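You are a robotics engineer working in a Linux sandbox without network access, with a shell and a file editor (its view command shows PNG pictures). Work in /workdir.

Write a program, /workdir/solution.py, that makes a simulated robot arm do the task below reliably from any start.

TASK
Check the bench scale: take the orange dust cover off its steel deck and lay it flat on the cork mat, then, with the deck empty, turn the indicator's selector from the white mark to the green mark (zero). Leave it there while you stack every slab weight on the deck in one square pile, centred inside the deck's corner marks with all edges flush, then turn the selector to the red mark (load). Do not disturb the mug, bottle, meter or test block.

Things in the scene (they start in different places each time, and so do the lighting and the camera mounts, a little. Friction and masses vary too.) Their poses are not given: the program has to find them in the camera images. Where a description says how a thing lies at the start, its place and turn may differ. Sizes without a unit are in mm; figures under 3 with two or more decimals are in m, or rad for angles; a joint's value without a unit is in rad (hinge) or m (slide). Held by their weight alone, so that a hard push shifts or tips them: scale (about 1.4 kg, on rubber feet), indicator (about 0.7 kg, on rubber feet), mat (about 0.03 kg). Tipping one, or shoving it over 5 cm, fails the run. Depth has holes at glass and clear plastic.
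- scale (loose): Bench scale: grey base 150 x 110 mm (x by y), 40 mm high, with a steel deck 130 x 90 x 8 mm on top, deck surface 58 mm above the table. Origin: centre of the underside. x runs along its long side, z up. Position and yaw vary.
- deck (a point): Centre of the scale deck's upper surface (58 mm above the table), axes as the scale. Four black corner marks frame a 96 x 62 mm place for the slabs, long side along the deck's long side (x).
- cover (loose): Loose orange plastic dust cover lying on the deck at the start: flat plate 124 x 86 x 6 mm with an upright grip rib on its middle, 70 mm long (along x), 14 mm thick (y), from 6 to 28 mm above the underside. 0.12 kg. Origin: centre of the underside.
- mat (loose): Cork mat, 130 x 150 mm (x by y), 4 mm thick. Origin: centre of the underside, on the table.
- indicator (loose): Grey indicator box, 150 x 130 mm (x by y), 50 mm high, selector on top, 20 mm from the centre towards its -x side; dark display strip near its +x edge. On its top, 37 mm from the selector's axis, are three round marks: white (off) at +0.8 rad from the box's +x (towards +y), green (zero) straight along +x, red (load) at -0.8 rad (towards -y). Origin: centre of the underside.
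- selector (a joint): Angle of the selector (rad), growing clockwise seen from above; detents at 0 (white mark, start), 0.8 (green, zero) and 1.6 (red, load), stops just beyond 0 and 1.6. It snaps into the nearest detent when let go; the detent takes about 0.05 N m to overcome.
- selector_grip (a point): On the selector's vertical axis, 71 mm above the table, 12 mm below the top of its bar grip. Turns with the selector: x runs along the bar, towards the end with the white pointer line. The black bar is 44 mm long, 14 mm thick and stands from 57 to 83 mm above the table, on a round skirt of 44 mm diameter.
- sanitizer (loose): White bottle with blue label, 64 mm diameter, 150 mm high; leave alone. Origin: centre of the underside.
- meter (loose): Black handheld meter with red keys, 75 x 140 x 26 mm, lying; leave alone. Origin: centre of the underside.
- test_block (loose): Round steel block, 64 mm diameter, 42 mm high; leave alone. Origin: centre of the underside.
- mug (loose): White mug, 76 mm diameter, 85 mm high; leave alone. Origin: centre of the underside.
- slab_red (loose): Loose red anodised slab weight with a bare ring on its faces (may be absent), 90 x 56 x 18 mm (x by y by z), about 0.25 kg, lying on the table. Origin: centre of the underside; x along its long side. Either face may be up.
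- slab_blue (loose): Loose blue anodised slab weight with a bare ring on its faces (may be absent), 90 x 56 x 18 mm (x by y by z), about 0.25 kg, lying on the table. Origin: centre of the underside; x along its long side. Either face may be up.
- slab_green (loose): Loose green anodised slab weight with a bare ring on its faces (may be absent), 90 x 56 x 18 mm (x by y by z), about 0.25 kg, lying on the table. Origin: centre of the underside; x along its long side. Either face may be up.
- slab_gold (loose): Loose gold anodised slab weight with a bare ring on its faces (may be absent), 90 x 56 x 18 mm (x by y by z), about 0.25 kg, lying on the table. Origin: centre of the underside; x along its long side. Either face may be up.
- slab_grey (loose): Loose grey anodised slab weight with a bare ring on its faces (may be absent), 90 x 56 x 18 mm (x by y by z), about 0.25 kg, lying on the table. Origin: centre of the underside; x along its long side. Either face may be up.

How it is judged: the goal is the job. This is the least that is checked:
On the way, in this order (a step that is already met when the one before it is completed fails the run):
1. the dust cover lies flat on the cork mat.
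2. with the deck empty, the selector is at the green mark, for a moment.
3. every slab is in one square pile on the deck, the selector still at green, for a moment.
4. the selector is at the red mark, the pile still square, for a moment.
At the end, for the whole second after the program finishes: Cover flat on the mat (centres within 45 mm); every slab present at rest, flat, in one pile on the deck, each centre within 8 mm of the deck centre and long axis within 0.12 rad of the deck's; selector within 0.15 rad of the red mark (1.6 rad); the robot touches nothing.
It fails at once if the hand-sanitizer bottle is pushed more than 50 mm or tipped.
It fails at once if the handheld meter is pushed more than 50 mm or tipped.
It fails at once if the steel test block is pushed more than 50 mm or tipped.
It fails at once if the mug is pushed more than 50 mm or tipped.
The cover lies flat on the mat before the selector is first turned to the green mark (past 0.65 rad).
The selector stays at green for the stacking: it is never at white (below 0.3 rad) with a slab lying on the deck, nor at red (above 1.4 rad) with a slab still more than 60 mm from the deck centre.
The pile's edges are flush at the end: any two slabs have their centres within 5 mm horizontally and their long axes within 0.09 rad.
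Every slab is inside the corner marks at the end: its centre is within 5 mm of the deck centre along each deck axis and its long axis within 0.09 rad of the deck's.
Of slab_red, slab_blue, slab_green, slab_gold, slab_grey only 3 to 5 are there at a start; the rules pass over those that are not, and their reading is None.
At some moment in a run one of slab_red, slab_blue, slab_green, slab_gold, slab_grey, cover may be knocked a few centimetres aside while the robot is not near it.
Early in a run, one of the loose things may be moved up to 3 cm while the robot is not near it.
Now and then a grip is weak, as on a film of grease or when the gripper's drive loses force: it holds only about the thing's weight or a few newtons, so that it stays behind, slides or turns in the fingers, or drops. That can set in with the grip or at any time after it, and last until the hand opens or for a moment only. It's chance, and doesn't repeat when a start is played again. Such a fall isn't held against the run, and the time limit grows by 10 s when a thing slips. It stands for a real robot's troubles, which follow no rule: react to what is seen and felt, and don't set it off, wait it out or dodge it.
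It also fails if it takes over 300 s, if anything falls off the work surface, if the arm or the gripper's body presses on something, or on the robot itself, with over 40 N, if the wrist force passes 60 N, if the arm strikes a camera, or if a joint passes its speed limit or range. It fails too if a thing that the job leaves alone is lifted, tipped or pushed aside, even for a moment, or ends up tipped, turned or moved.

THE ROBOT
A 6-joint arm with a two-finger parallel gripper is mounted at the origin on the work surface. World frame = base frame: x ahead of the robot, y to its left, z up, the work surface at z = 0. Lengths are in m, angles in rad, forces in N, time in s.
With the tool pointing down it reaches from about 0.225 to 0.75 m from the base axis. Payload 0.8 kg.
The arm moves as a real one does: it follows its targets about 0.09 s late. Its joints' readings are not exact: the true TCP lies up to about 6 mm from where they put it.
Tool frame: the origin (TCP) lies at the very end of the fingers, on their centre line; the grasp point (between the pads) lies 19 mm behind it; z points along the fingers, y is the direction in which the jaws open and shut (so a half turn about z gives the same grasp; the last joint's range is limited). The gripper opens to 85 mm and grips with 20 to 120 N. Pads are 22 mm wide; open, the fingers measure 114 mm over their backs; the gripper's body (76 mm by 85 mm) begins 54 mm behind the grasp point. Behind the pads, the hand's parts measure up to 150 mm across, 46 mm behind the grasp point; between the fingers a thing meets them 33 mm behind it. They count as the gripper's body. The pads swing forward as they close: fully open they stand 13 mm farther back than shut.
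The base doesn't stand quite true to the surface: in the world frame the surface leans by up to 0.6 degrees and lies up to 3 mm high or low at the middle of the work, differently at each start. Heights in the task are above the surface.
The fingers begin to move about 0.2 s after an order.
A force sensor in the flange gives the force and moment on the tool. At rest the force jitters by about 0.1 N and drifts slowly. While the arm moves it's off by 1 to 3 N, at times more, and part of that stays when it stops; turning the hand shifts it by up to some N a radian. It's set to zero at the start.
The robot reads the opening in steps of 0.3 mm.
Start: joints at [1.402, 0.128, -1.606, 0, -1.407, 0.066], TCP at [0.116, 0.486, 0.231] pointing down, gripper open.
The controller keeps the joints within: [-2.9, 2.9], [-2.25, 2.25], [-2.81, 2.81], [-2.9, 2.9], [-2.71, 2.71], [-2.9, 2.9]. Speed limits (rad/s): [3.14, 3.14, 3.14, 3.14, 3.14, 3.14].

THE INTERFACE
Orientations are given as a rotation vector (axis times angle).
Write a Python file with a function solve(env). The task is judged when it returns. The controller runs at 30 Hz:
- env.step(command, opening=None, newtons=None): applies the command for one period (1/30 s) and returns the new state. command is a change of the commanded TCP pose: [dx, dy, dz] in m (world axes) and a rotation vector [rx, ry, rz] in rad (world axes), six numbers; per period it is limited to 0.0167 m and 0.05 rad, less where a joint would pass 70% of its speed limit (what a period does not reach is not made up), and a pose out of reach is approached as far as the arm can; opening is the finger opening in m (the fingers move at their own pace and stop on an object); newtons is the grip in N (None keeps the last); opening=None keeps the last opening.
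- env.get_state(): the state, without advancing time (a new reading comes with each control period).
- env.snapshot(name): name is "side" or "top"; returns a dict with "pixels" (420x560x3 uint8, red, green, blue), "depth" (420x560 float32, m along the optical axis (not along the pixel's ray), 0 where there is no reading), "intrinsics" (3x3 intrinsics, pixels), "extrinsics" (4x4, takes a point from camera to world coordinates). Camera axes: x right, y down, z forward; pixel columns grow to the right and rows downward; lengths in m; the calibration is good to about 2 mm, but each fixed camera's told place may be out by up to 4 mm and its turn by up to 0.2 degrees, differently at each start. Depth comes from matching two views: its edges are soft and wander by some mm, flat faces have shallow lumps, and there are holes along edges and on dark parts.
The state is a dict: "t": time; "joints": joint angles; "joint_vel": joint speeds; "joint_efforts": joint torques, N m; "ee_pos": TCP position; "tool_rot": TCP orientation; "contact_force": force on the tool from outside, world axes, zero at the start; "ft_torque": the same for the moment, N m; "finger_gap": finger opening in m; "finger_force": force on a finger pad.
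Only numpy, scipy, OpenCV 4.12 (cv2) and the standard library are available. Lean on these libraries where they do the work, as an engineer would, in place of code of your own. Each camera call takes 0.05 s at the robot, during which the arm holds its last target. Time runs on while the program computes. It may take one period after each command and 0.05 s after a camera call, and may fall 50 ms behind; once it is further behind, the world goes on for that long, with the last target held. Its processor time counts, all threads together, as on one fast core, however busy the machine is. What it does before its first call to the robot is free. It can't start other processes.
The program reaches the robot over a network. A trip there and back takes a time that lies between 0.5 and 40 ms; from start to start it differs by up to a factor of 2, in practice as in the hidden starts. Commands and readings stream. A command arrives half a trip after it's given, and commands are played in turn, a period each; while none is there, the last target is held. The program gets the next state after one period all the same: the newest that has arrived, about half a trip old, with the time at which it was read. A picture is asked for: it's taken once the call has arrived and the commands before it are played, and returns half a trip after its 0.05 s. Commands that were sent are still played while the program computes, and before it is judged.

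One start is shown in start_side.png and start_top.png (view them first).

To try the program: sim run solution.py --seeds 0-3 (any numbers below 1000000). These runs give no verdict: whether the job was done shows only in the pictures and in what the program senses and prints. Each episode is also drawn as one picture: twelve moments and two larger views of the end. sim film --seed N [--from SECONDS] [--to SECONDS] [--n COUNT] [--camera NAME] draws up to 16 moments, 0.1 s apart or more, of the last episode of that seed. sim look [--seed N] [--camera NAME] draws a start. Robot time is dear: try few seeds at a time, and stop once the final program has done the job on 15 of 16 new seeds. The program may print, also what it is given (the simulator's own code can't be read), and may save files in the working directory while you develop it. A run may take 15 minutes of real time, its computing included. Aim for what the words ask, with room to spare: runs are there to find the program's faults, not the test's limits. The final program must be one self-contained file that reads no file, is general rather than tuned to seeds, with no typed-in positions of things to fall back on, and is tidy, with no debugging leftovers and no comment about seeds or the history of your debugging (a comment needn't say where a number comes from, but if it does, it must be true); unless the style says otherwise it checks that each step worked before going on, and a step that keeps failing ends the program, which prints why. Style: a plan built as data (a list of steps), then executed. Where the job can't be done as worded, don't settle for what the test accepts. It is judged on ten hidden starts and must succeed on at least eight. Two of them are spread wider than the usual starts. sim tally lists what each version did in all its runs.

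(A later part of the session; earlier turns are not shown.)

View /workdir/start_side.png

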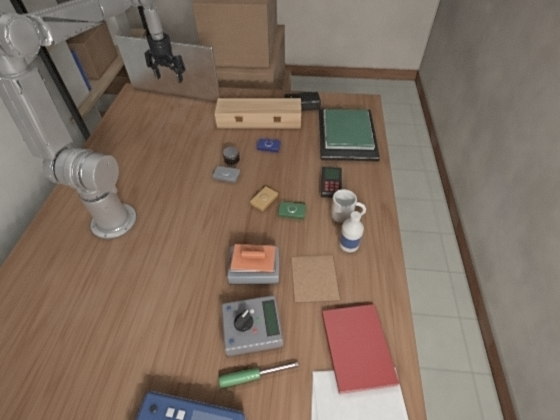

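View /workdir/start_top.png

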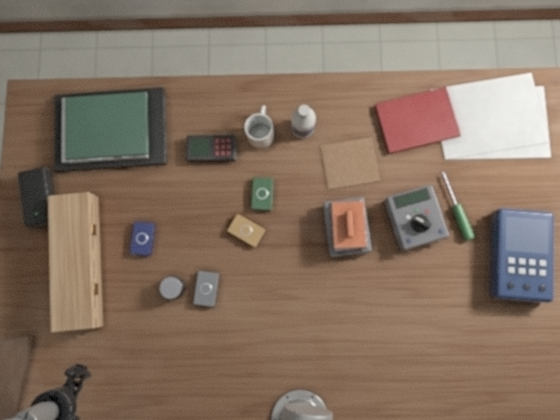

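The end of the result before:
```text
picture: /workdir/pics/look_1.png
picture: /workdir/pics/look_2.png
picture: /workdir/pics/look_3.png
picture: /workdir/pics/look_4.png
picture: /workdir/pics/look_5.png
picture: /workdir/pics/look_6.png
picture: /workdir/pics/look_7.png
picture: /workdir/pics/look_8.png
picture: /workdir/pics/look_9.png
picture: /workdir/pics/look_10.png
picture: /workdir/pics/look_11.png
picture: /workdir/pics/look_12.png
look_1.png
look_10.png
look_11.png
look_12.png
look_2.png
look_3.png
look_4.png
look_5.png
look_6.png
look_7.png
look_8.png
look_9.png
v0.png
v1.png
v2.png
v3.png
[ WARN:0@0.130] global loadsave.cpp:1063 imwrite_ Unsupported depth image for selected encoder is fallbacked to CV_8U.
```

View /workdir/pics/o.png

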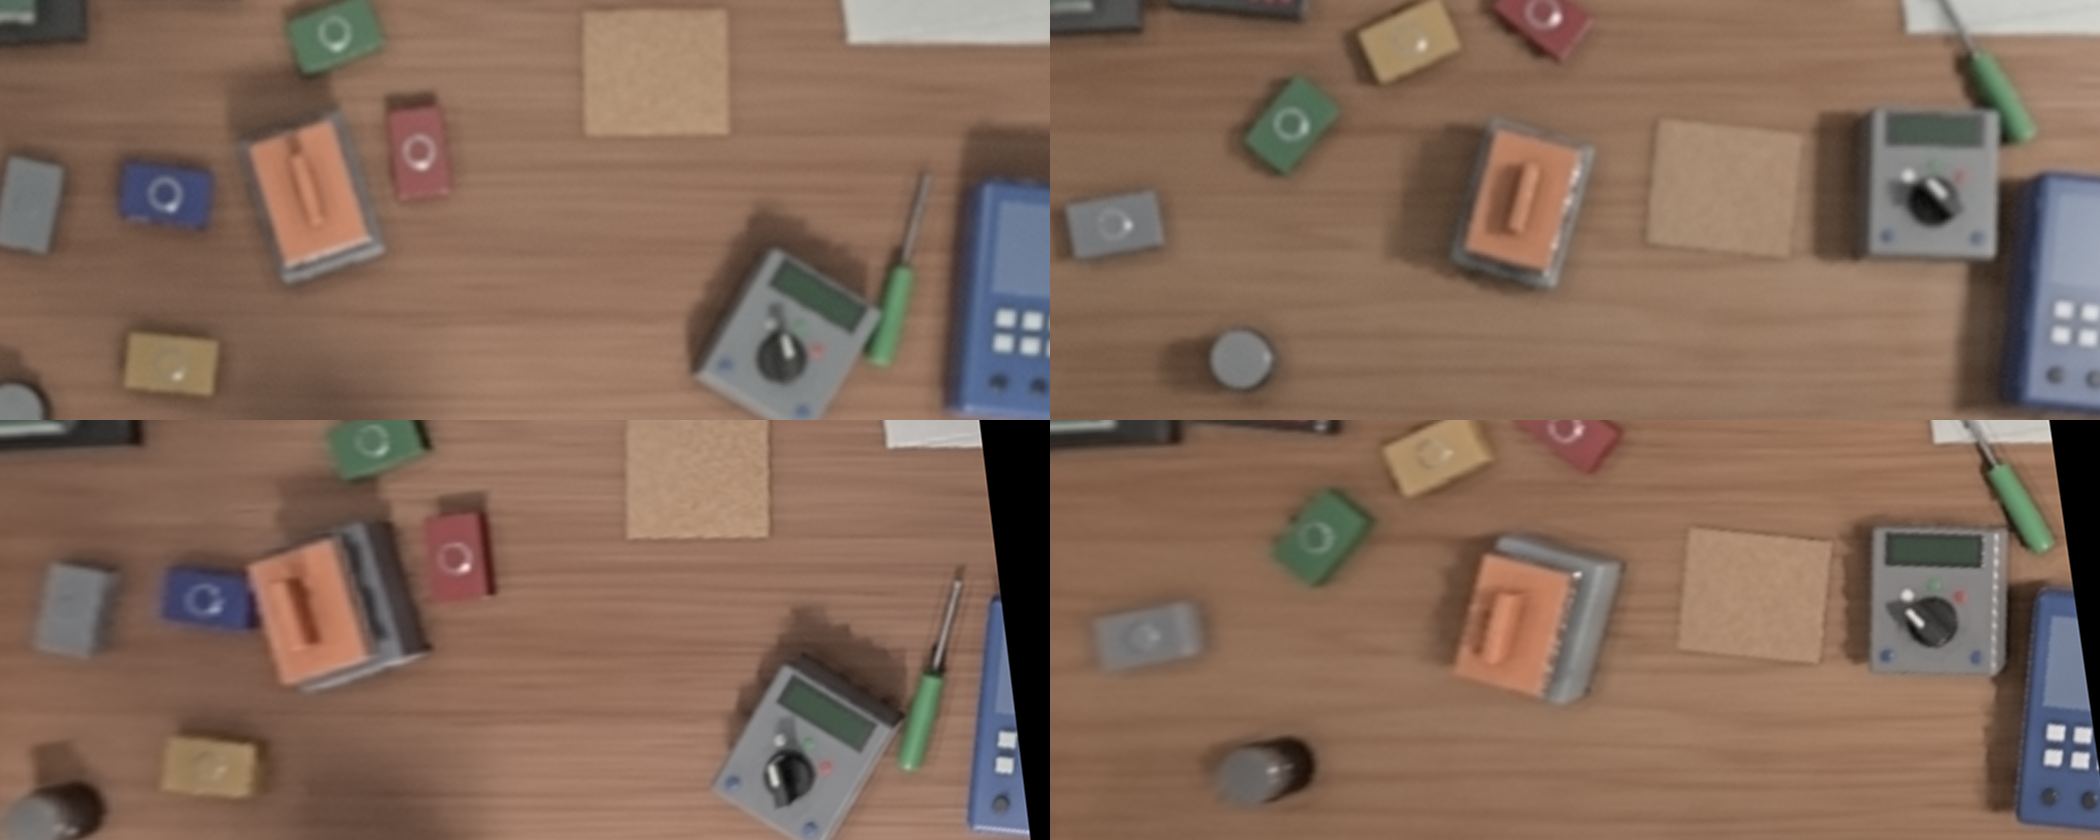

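```bash
cd /workdir; python3 -c "
import cv2,numpy as np
im=[cv2.imread(f'pics/look_{i}.png') for i in range(1,13)]
print(im[0].shape)
im=[cv2.resize(i,(672,504))[60:440] for i in im]
cv2.imwrite('pics/o.png',np.vstack([np.hstack(im[i:i+3]) for i in range(0,12,3)]))"
```

View /workdir/pics/o.png

```text
(420, 560, 3)
```

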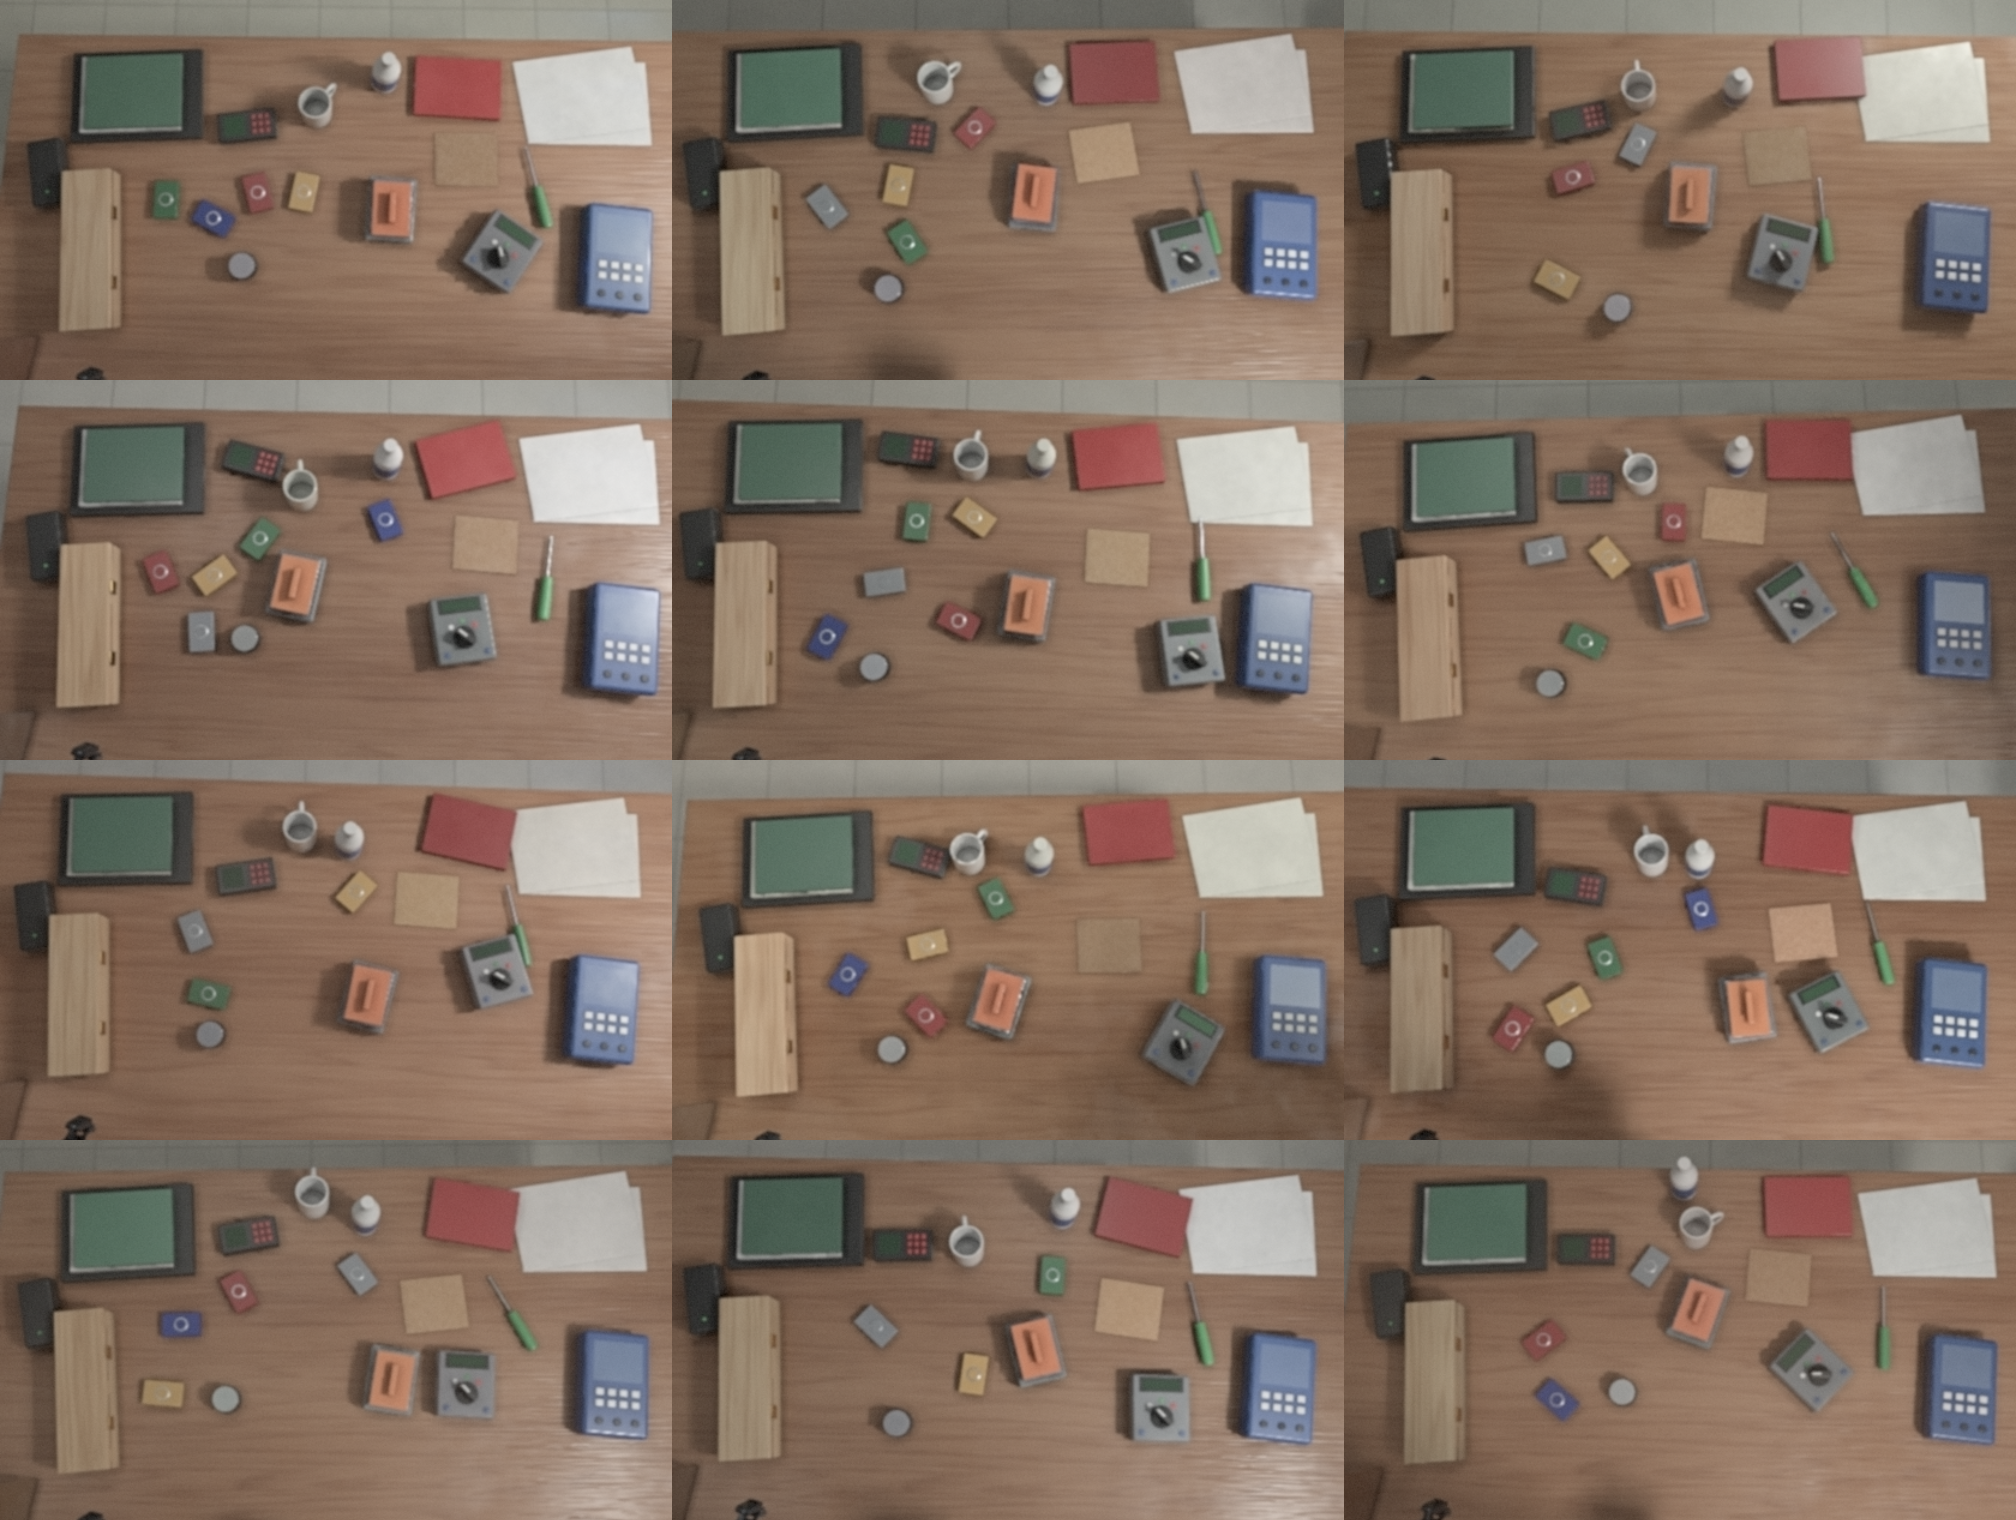

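```bash
cd /workdir; cat > p0.py <<'E'
import cv2, numpy as np
from scipy import ndimage
from scipy.spatial.transform import Rotation
def wrap(a,p=2*np.pi): return (a+p/2)%p-p/2
def rot2(a): return np.array([[np.cos(a),-np.sin(a)],[np.sin(a),np.cos(a)]])
class View:
    def __init__(s,shots):
        s.K=shots[0]['intrinsics'];T=shots[0]['extrinsics'];s.R=T[:3,:3];s.eye=T[:3,3]
        s.rgb=np.mean([x['pixels'] for x in shots],0,dtype='f4')
        D=np.array([x['depth'] for x in shots])
        w=cv2.GaussianBlur((D>0).mean(0,dtype='f4'),(0,0),.8)
        z=cv2.GaussianBlur(D.mean(0),(0,0),.8)/np.maximum(w,1e-6); s.valid=w>.3
        v,u=np.indices(z.shape)
        s.rays=np.stack([u,v,np.ones_like(u)],-1)@(s.R@np.linalg.inv(s.K)).T
        P=s.eye+s.rays*z[...,None]
        q=P[::4,::4][s.valid[::4,::4]]; q=q[(np.hypot(q[:,0],q[:,1])<.85)&(abs(q[:,2])<.03)]
        A=np.c_[q[:,:2],np.ones(len(q))]; c=np.array([0,0,np.median(q[:,2])])
        for tol in (.012,.006,.004,.004):
            k=abs(q[:,2]-A@c)<tol; c=np.linalg.lstsq(A[k],q[k,2],rcond=None)[0]
        s.plane=c; s.h=np.where(s.valid,P[...,2]-P[...,:2]@c[:2]-c[2],0)
        s.hue,s.sat,s.val=cv2.split(cv2.cvtColor(s.rgb/255,cv2.COLOR_RGB2HSV))
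        s.xy=s.eye[:2]+s.rays[...,:2]*((s.h-s.eye[2])/s.rays[...,2])[...,None]
        s.table=s.valid&(abs(s.h)<.004)&(np.linalg.norm(s.xy,axis=-1)<.8)
    def project(s,p):
        q=(p-s.eye)@s.R@s.K.T; return q[...,:2]/q[...,2:]
    def rect(s,mask,size,z,n=1):
        g=.004;X,Y=np.mgrid[.1:.9:g,-.75:.65:g]
        m=cv2.remap(mask.astype('f4'),s.project(np.stack([X,Y,X*0+z],-1)).astype('f4'),None,cv2.INTER_LINEAR)
        r=int((np.hypot(*size)/2+.016)/g); o=np.moveaxis(np.mgrid[-r:r+1,-r:r+1]*g,0,-1)
        an=np.arange(-np.pi/2,np.pi/2,np.pi/36);S=[]
        for a in an:
            d=(abs(o@rot2(a))-np.array(size)/2).max(-1)
            i=np.clip(.5-d/g,0,1); b=np.clip(.5-(d-.012)/g,0,1)-i
            S.append(cv2.filter2D(m,-1,(i/i.sum()-b/b.sum()).astype('f4')))
        S=np.array(S);out=[]
        for _ in range(n):
            k,i,j=np.unravel_index(S.argmax(),S.shape); out.append((np.array([X[i,j],Y[i,j],an[k]]),S[k,i,j]))
            S[:,np.hypot(X-X[i,j],Y-Y[i,j])<.055]=0
        return out
    def coarse(v):
        th=np.median(v.hue[v.table]);ts=np.median(v.sat[v.table])
        return dict(cover=v.rect((abs(v.hue-th)<9)&(v.sat>ts+.07)&(v.h>.03),(.124,.086),.064),
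          mat=v.rect((v.hue>th+4)&(v.hue<th+20)&(v.sat>.25)&(v.h<.011),(.13,.15),.004),
          ind=v.rect((abs(v.h-.06)<.025)&(v.sat<.25)|~v.valid,(.15,.13),.05),
          slabs=v.rect((v.h>.009),(.09,.056),.018,7))
E
cat > t0.py <<'E'
from p0 import *
import pickle,glob,time
np.set_printoptions(precision=3,suppress=True)
for f in sorted(glob.glob('data/cap_*')):
    d=pickle.load(open(f,'rb'));t=time.process_time();v=View(d['top']);t1=time.process_time();c=v.coarse();print('time',t1-t,time.process_time()-t1)
    print(v.plane*1e3,View(d['side']).plane*1e3,[np.median(x[v.table]) for x in (v.hue,v.sat,v.val)])
    for k,z in dict(cover=.064,mat=.004,ind=.05,slabs=.018).items():
        for p,s in c[k]:
            m=(abs((v.xy-p[:2])@rot2(p[2]))<[.038,.022]).all(-1)
            print(' ',k,p,round(s,2),np.array([np.median(x[m]) for x in (v.h,v.hue,v.sat,v.val)]))
E
python3 t0.py
```

```text
time 0.061118535999999946 0.4641653480000001
[10.215  0.644  2.386] [ 10.458  -0.981 -11.796] [np.float32(25.301182), np.float32(0.32822475), np.float32(0.4986928)]
  cover [ 0.452 -0.014  0.262] 0.8 [ 0.067 18.912  0.481  0.705]
  mat [ 0.448  0.298 -1.484] 0.13 [ 0.002 27.317  0.345  0.509]
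  ind [ 0.564 -0.418  0.175] 0.88 [ 0.055 74.202  0.025  0.454]
  slabs [0.352 0.374 1.047] 0.85 [  0.017 230.909   0.362   0.436]
  slabs [ 0.58   0.11  -1.309] 0.84 [  0.017 179.999   0.02    0.554]
  slabs [ 0.572  0.414 -0.087] 0.83 [0.018 2.33  0.42  0.508]
  slabs [ 0.484  0.29  -1.571] 0.81 [ 0.018 35.87   0.355  0.646]
  slabs [ 0.772 -0.018 -0.436] 0.61 [ 0.101 48.182  0.067  0.688]
  slabs [0.736 0.23  1.484] 0.6 [0.023 4.583 0.271 0.299]
  slabs [ 0.344  0.25  -0.087] 0.59 [ 0.036 25.563  0.028  0.533]
time 0.038502328000000086 0.444503192
[1.675 6.403 3.457] [-2.698  6.988  6.867] [np.float32(23.88348), np.float32(0.3704993), np.float32(0.5352941)]
  cover [ 0.464  0.062 -0.436] 0.66 [ 0.071 20.079  0.484  0.671]
  mat [ 0.672 -0.23  -0.175] 0.8 [ 0.001 28.651  0.305  0.624]
  ind [ 0.452 -0.274  0.611] 0.9 [  0.054 104.319   0.029   0.401]
  slabs [0.672 0.01  1.134] 0.87 [  0.016 232.147   0.34    0.487]
  slabs [0.384 0.318 1.047] 0.84 [  0.019 185.001   0.013   0.483]
  slabs [ 0.58   0.23  -0.262] 0.81 [ 0.016 34.987  0.34   0.668]
  slabs [0.612 0.362 0.175] 0.8 [0.014 3.153 0.366 0.52 ]
  slabs [0.484 0.282 0.611] 0.72 [ 0.036 42.587  0.012  0.631]
  slabs [ 0.772  0.21  -0.524] 0.59 [0.024 3.805 0.312 0.376]
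  slabs [ 0.828 -0.078 -1.047] 0.55 [ 0.1   34.338  0.072  0.587]
time 0.017520105999999647 0.4380531170000004
[-9.3    2.922  4.415] [-9.622 -1.017  4.752] [np.float32(23.098581), np.float32(0.35676807), np.float32(0.5888889)]
  cover [0.528 0.142 0.349] 0.74 [ 0.068 18.996  0.478  0.699]
  mat [ 0.66  -0.214 -0.   ] 0.91 [ 0.005 28.953  0.33   0.682]
  ind [ 0.38  -0.338 -0.524] 0.9 [  0.054 107.452   0.034   0.382]
  slabs [0.576 0.026 0.087] 0.86 [0.016 3.913 0.383 0.577]
  slabs [ 0.52   0.43  -0.175] 0.85 [  0.018 179.999   0.021   0.463]
  slabs [0.36  0.286 1.484] 0.84 [ 0.018 36.2    0.381  0.588]
  slabs [0.536 0.29  1.396] 0.82 [  0.018 230.649   0.34    0.429]
  slabs [ 0.696  0.118 -1.222] 0.81 [  0.019 126.467   0.21    0.455]
  slabs [ 0.304  0.442 -0.96 ] 0.69 [ 0.038 54.857  0.024  0.497]
  slabs [ 0.776  0.242 -0.087] 0.64 [0.022 3.482 0.332 0.386]
time 0.016737824000000234 0.44056925899999966
[ 4.86   6.957 -3.425] [ 5.544  7.197 -9.315] [np.float32(25.274715), np.float32(0.37298626), np.float32(0.5111111)]
  cover [ 0.52  -0.022 -0.349] 0.63 [ 0.067 19.91   0.488  0.648]
  mat [ 0.664  0.082 -1.484] 0.1 [ 0.008 31.947  0.393  0.549]
  ind [ 0.536 -0.426 -0.   ] 0.9 [ 0.051 84.     0.018  0.425]
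  slabs [ 0.688  0.094 -1.222] 0.88 [ 0.015 35.266  0.364  0.649]
  slabs [ 0.6    0.214 -0.785] 0.81 [  0.021 130.36    0.214   0.42 ]
  slabs [ 0.504  0.394 -1.396] 0.8 [  0.019 206.087   0.03    0.478]
  slabs [ 0.716 -0.042  0.96 ] 0.8 [0.018 0.968 0.43  0.523]
  slabs [ 0.364  0.262 -1.222] 0.6 [ 0.038 28.421  0.023  0.486]
  slabs [0.752 0.234 0.96 ] 0.6 [0.025 2.486 0.276 0.361]
  slabs [ 0.784  0.11  -1.396] 0.59 [ 0.036 26.739  0.09   0.489]
```

```bash
cd /workdir; cat > v3.py <<'E'
import cv2,numpy as np,pickle,glob
im=[cv2.imread(f'pics/look_{i}.png') for i in (1,3,6,8,10,12)]+[pickle.load(open(f,'rb'))['top'][0]['pixels'][...,::-1] for f in sorted(glob.glob('data/cap_*'))[::3]]
rows=[]
for i in im:
    i=i[90:270,250:490]; f=np.log(cv2.GaussianBlur(i.astype('f4'),(0,0),1.2)+1)
    b,g,r=cv2.split(f); r_=[i]
    for m,s in ((g,.3),(g-r,.1),(2*g-r-b,.1)):
        r_.append(cv2.applyColorMap(np.clip(128+(m-np.median(m))/s*128,0,255).astype('u1'),cv2.COLORMAP_TURBO))
    rows.append(np.hstack(r_))
cv2.imwrite('pics/o.png',np.hstack([np.vstack(rows[:4]),np.vstack(rows[4:])]))
E
python3 v3.py
```

View /workdir/pics/o.png

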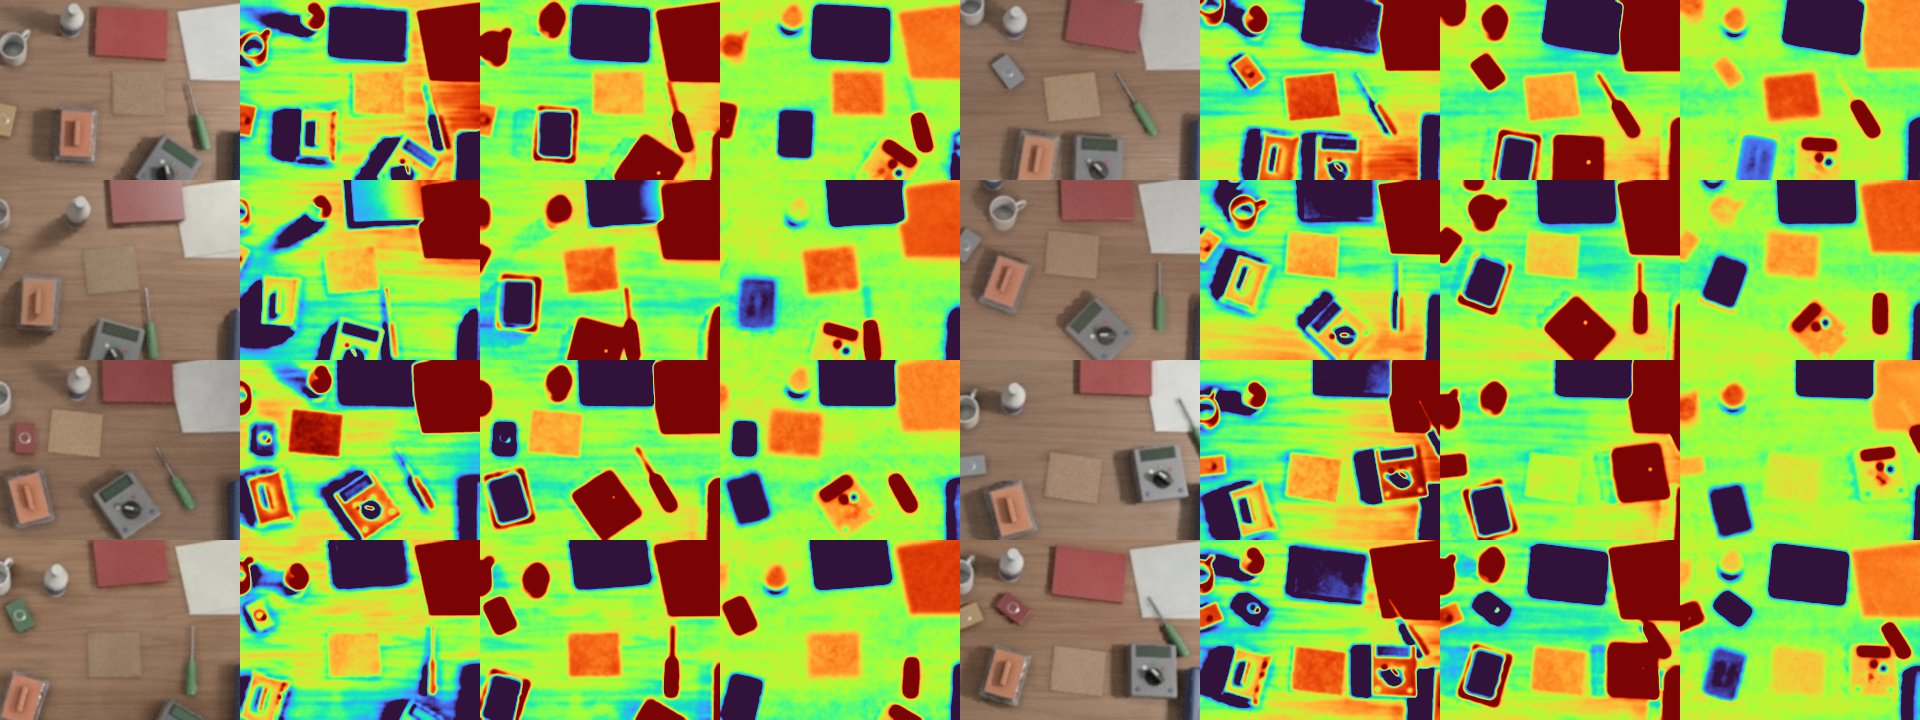

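```bash
cd /workdir; cat > e1.py <<'E'
import pickle
np.set_printoptions(precision=4,suppress=True,linewidth=160)
def down(y): return Rotation.from_euler('z',y)*Rotation.from_euler('x',np.pi)
def solve(env):
    L=[];V=[]
    class A: pass
    a=A();a.s=env.get_state();a.p=a.s['ee_pos'].copy();m=Rotation.from_rotvec(a.s['tool_rot']).as_matrix();a.y=np.arctan2(m[1,0],m[0,0])
    home=a.p.copy(),a.y
    def step(p=None,y=None,**k):
        p=a.p if p is None else p;y=a.y if y is None else y
        a.s=env.step(np.r_[p-a.p,0,0,y-a.y],**k);a.p=p;a.y=y;L.append(dict(a.s,cmd=np.r_[p,y]))
    def wait(n,**k):
        for _ in range(n): step(**k)
    def move(p,y=None,v=.35):
        p=np.array(p);y=a.y if y is None else y;p0,y0=a.p,a.y
        n=int(30*max(.4,1.57*np.linalg.norm(p-p0)/v,1.57*abs(y-y0)/1.3))+1
        for i in range(1,n+1):
            s=.5-.5*np.cos(np.pi*i/n);step(p0+s*(p-p0),y0+s*(y-y0))
        wait(8)
    def touch(zmin,th=3):
        wait(5);f0=a.s['contact_force'][2]
        while a.p[2]>zmin and a.s['contact_force'][2]-f0<th: step(a.p-[0,0,.0003])
        wait(6)
        print('touch',f0,[(round(s['cmd'][2]*1e3,1),round(s['ee_pos'][2]*1e3,1),round(s['contact_force'][2],1)) for s in L[-12:]].__str__().replace('np.float64',''))
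    def look():
        move(np.r_[a.p[:2],.23]);move([.35,.3,.23]);move(*home)
        V.append({n:[env.snapshot(n) for _ in range(5)] for n in('top','side')});return View(V[-1]['top'])
    def rep(t): print(t,round(a.s['t'],1),a.s['ee_pos']-a.p,a.s['contact_force'],a.s['finger_gap'],a.s['finger_force'],a.s['joints'])
    V.append({n:[env.snapshot(n) for _ in range(5)] for n in('top','side')});v=View(V[-1]['top']);c=v.coarse()
    cv=c['cover'][0][0];mat=c['mat'][0][0]
    try:
        move([.35,.3,.23],0);move([.3,.1,.2],0)
        for o in (.085,.07,.056,.03,0):
            move([.3,.1,.012]);wait(25,opening=o,newtons=40);rep(o);touch(-.03)
        move([.3,.1,.2]);wait(1,opening=.05)
        move([*cv[:2],.2],cv[2]);move([*cv[:2],.072],v=.1);rep('at');wait(30,opening=0);rep('grip');move([*cv[:2],.13]);rep('lift')
        move([*mat[:2],.13],mat[2]+1.57);move([*mat[:2],.03]);touch(0);wait(20,opening=.05);look()
        for i in (0,1):
            s=c['slabs'][i][0];wait(1,opening=.085);move([.35,.3,.23]);move([*s[:2],.23],s[2]);rep('over');move([*s[:2],.02]);touch(-.03);move(a.p+[0,0,.012]);z=a.p[2]
            wait(30,opening=0,newtons=60);rep('grip');move([*s[:2],.12]);rep('lift');move([*cv[:2],.12],cv[2]);move([*cv[:2],z+.07+.018*i]);touch(0);wait(20,opening=.08);look()
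    finally: pickle.dump((L,V),open('data/e1.pkl','wb'))
E
cat p0.py e1.py > x.py; time sim run x.py --seeds 0
```

```text
seed 0: stopped at 86.41 s: the program stopped with an error, or used up its computing time (86.41 s, 0.52 s of it while the program computed)
  peaks (forces smoothed over 0.04 s; joint_speed as a share of its limit): {'wrist_N': 21.74, 'joint_speed': 0.51}
  printed:
    Traceback (most recent call last):
      File "/workdir/x.py", line 86, in solve
        finally: pickle.dump((L,V),open('data/e1.pkl','wb'))
                 ~~~~~~~~~~~^^^^^^^^^^^^^^^^^^^^^^^^^^^^^^^^
    OSError: [Errno 27] File too large
    0.085 6.3 [0.0002 0.0004 0.0008] [  8.9988 -10.4868  -0.3047] 0.08486199999999999 0.0 [ 0.4268 -0.1011 -2.3691 -0.0001 -0.873   0.4268]
    touch -0.37433202281932426 [((-9.9), (-8.4), (0.3)), ((-10.2), (-8.7), (0.6)), ((-10.5), (-9.0), (0.3)), ((-10.8), (-9.3), (0.7)), ((-11.1), (-9.6), (0.4)), ((-11.4), (-9.8), (7.4)), ((-11.4), (-9.9), (16.1)), ((-11.4), (-9.9), (17.3)), ((-11.4), (-9.9), (18.0)), ((-11.4), (-9.9), (18.2)), ((-11.4), (-9.9), (18.0)), ((-11.4), (-9.9), (18.1))]
    0.07 10.8 [0.0001 0.0003 0.0006] [  8.9923 -10.5344  -0.0933] 0.069969 0.0 [ 0.4266 -0.1005 -2.3692 -0.0001 -0.8731  0.4268]
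    touch -0.10881038729433883 [((-4.8), (-3.3), (0.2)), ((-5.1), (-3.6), (0.2)), ((-5.4), (-3.9), (0.4)), ((-5.7), (-4.2), (0.2)), ((-6.0), (-4.5), (1.3)), ((-6.3), (-4.6), (14.4)), ((-6.3), (-4.6), (17.1)), ((-6.3), (-4.6), (19.1)), ((-6.3), (-4.7), (20.5)), ((-6.3), (-4.7), (20.6)), ((-6.3), (-4.7), (20.6)), ((-6.3), (-4.7), (20.5))]
    0.056 14.7 [0.0001 0.0003 0.0006] [  8.9325 -10.3009  -0.3725] 0.055918999999999996 0.0 [ 0.4266 -0.1005 -2.3691  0.0001 -0.873   0.4268]
    touch -0.12087569614934772 [((-1.2), (0.3), (0.5)), ((-1.5), (0.0), (0.5)), ((-1.8), (-0.3), (0.2)), ((-2.1), (-0.6), (0.4)), ((-2.4), (-0.9), (0.0)), ((-2.7), (-1.1), (11.8)), ((-2.7), (-1.1), (16.5)), ((-2.7), (-1.1), (18.0)), ((-2.7), (-1.1), (19.8)), ((-2.7), (-1.1), (19.8)), ((-2.7), (-1.1), (19.7)), ((-2.7), (-1.1), (19.7))]
    0.03 18.3 [0.0001 0.0003 0.0007] [  8.6593 -10.7798  -0.6132] 0.030067 0.0 [ 0.4266 -0.1007 -2.3691 -0.0001 -0.8731  0.4268]
    touch -0.5133830156245213 [((2.7), (4.2), (0.2)), ((2.4), (3.9), (0.2)), ((2.1), (3.6), (0.3)), ((1.8), (3.3), (0.5)), ((1.5), (3.0), (0.3)), ((1.2), (2.7), (3.0)), ((1.2), (2.7), (15.8)), ((1.2), (2.6), (18.1)), ((1.2), (2.6), (19.0)), ((1.2), (2.6), (18.7)), ((1.2), (2.6), (19.0)), ((1.2), (2.6), (19.0))]
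    0 21.4 [0.0001 0.0004 0.0007] [  9.2876 -10.4941  -0.3032] 0.0 0.0 [ 0.4267 -0.1006 -2.3691 -0.0001 -0.873   0.4268]
    touch -0.31666709121608566 [((3.0), (4.5), (0.2)), ((2.7), (4.2), (0.2)), ((2.4), (3.9), (0.5)), ((2.1), (3.6), (0.1)), ((1.8), (3.3), (0.2)), ((1.5), (3.1), (12.2)), ((1.5), (3.1), (18.4)), ((1.5), (3.1), (19.4)), ((1.5), (3.1), (20.6)), ((1.5), (3.1), (20.5)), ((1.5), (3.1), (20.7)), ((1.5), (3.1), (20.9))]
    at 27.4 [0.0002 0.0003 0.0007] [  8.5493 -14.7321   0.0726] 0.050018 0.0 [ 0.2037  0.1939 -1.9012 -0.0001 -1.0464  0.6402]
    grip 28.4 [0.0003 0.0004 0.0007] [  8.5597 -14.8585   0.6243] 0.013488 19.775825142860413 [ 0.2037  0.1939 -1.9012 -0.0002 -1.046   0.6404]
    lift 29.1 [-0.0001  0.0003  0.0004] [  8.1951 -15.2474  -1.4904] 0.013488 19.61175709962845 [ 0.2037  0.1199 -1.8449 -0.0001 -1.1768  0.6404]
    touch -1.2858663981082223 [((16.2), (17.7), (-0.7)), ((15.9), (17.4), (-0.6)), ((15.6), (17.1), (-0.6)), ((15.3), (16.8), (-0.3)), ((15.0), (16.5), (-0.7)), ((14.7), (16.4), (2.5)), ((14.7), (16.3), (2.7)), ((14.7), (16.3), (2.4)), ((14.7), (16.2), (2.2)), ((14.7), (16.1), (2.5)), ((14.7), (16.0), (2.3)), ((14.7), (16.0), (2.4))]
    over 45.6 [ 0.     -0.0002  0.0001] [ 1.8226 -0.1832  0.0757] 0.08486199999999999 0.0 [ 0.0634  0.6243 -0.9686  0.0001 -1.5492 -1.0701]
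    touch 0.41750157094061374 [((-10.9), (-9.4), (0.1)), ((-11.2), (-9.7), (0.3)), ((-11.5), (-10.0), (0.4)), ((-11.8), (-10.3), (-0.2)), ((-12.1), (-10.6), (0.1)), ((-12.4), (-10.9), (4.4)), ((-12.4), (-10.9), (6.8)), ((-12.4), (-10.9), (6.4)), ((-12.4), (-10.9), (6.3)), ((-12.4), (-10.9), (6.2)), ((-12.4), (-10.9), (6.2)), ((-12.4), (-10.9), (6.3))]
    grip 52.5 [0.0005 0.0004 0.0014] [ 1.5475 -0.6602 -0.4687] 0.054794999999999996 64.68033696524799 [ 0.0643  0.7902 -1.2321  0.0001 -1.1185 -1.07  ]
    lift 53.3 [0.0002 0.0005 0.0006] [ 2.2856 -0.239  -2.2253] 0.054794999999999996 64.48229243047535 [ 0.0643  0.6694 -1.143   0.0004 -1.3288 -1.07  ]
    touch -1.9023557482992082 [((59.7), (61.2), (-1.7)), ((59.4), (60.9), (-1.9)), ((59.1), (60.6), (-1.4)), ((58.8), (60.3), (-1.4)), ((58.5), (60.0), (-1.4)), ((58.2), (59.9), (4.0)), ((58.2), (59.9), (6.8)), ((58.2), (59.9), (7.4)), ((58.2), (59.9), (7.6)), ((58.2), (59.9), (7.3)), ((58.2), (59.9), (7.5)), ((58.2), (59.9), (7.3))]
    over 66.5 [-0.0001  0.0008  0.0003] [ 2.823  -0.7768 -0.1595] 0.08486199999999999 0.0 [ 0.7591  0.1261 -1.611  -0.0004 -1.4047 -0.2895]
    touch 0.6377039468711431 [((-9.1), (-7.6), (0.5)), ((-9.4), (-7.9), (0.3)), ((-9.7), (-8.2), (0.2)), ((-10.0), (-8.5), (0.4)), ((-10.3), (-8.8), (0.4)), ((-10.6), (-9.0), (8.7)), ((-10.6), (-9.0), (11.2)), ((-10.6), (-9.0), (11.2)), ((-10.6), (-9.0), (11.2)), ((-10.6), (-9.0), (11.2)), ((-10.6), (-9.0), (11.0)), ((-10.6), (-9.0), (11.3))]
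    grip 73.2 [0.0005 0.0006 0.0012] [ 2.8615 -0.7034 -0.4488] 0.054514 66.1846375465393 [ 0.758   0.3803 -1.8486 -0.0002 -0.9121 -0.289 ]
    lift 74.0 [0.0002 0.0003 0.0005] [ 2.8716 -0.7308 -2.2241] 0.054233 70.74938893318176 [ 0.758   0.2111 -1.7644 -0.0002 -1.1661 -0.289 ]
    touch -1.9062212654048072 [((64.2), (65.7), (-1.2)), ((63.9), (65.4), (-1.1)), ((63.6), (65.1), (-1.5)), ((63.3), (64.8), (-0.5)), ((63.0), (64.6), (0.7)), ((62.7), (64.5), (1.7)), ((62.7), (64.3), (2.6)), ((62.7), (64.2), (3.5)), ((62.7), (64.1), (3.9)), ((62.7), (64.1), (4.5)), ((62.7), (64.1), (4.8)), ((62.7), (64.0), (4.8))]
seed 0 drawn, picture: /workdir/pics/film_5_0.png
1 run

real	1m3.787s
user	0m0.023s
sys	0m0.012s
```

View /workdir/pics/film_5_0.png

```bash
cd /workdir; ls -l data; df -h . | tail -1
```

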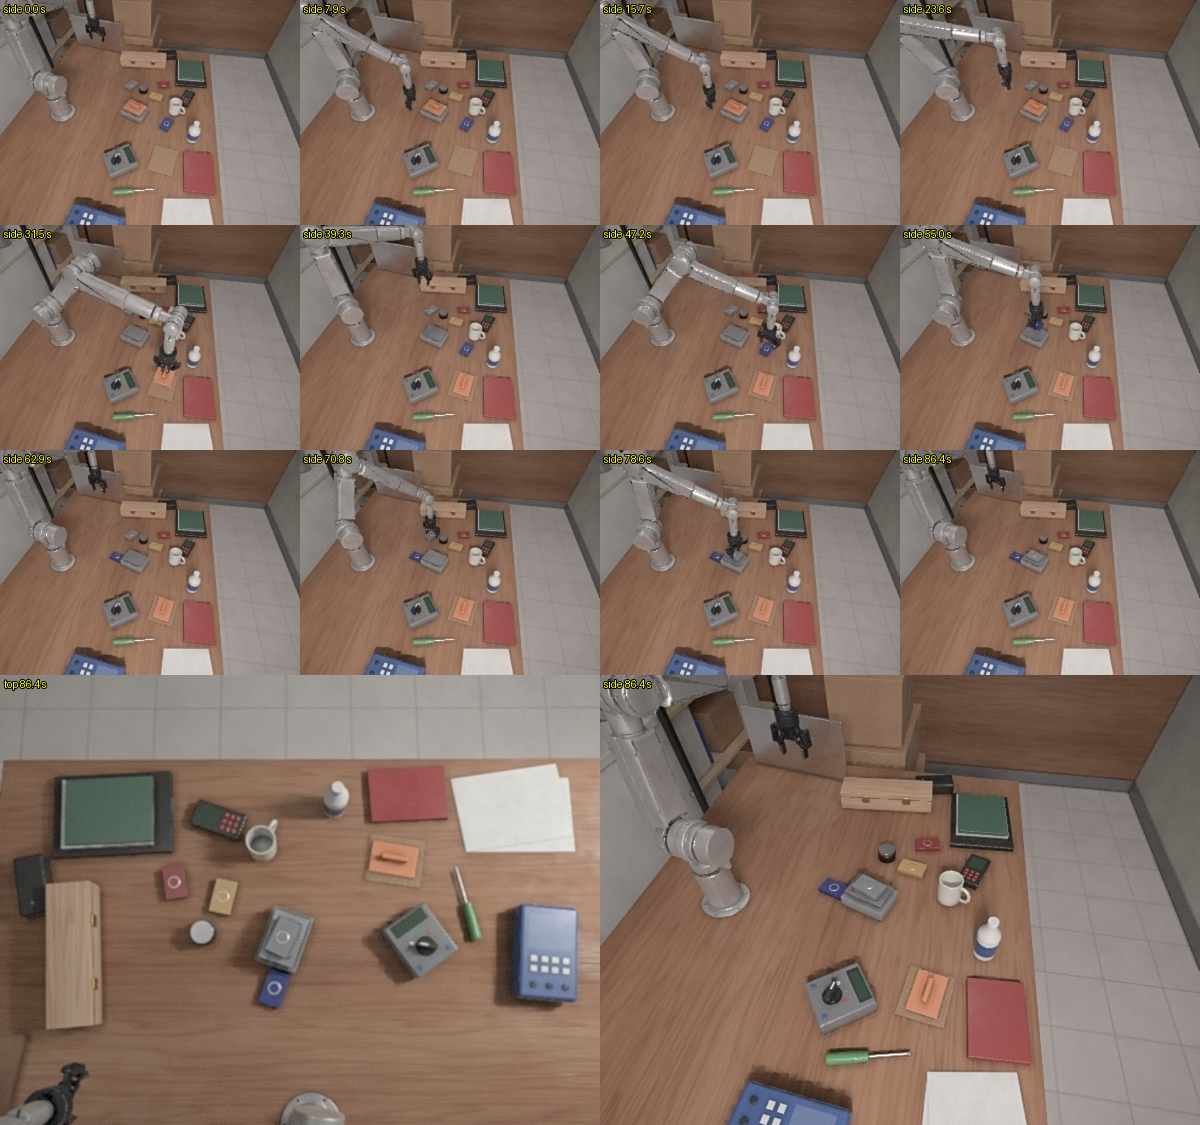

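```text
total 142736
-rw-r--r-- 1 agent agent 19762094 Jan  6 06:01 cap_1799215300306316190.pkl
-rw-r--r-- 1 agent agent 19762094 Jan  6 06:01 cap_1799215300329472926.pkl
-rw-r--r-- 1 agent agent 19762094 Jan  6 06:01 cap_1799215300365816042.pkl
-rw-r--r-- 1 agent agent 19762094 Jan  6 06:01 cap_1799215300372262237.pkl
-rw-r--r-- 1 agent agent 67108864 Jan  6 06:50 e1.pkl
/dev/vda        252G  2.0G   80G   3% /
```

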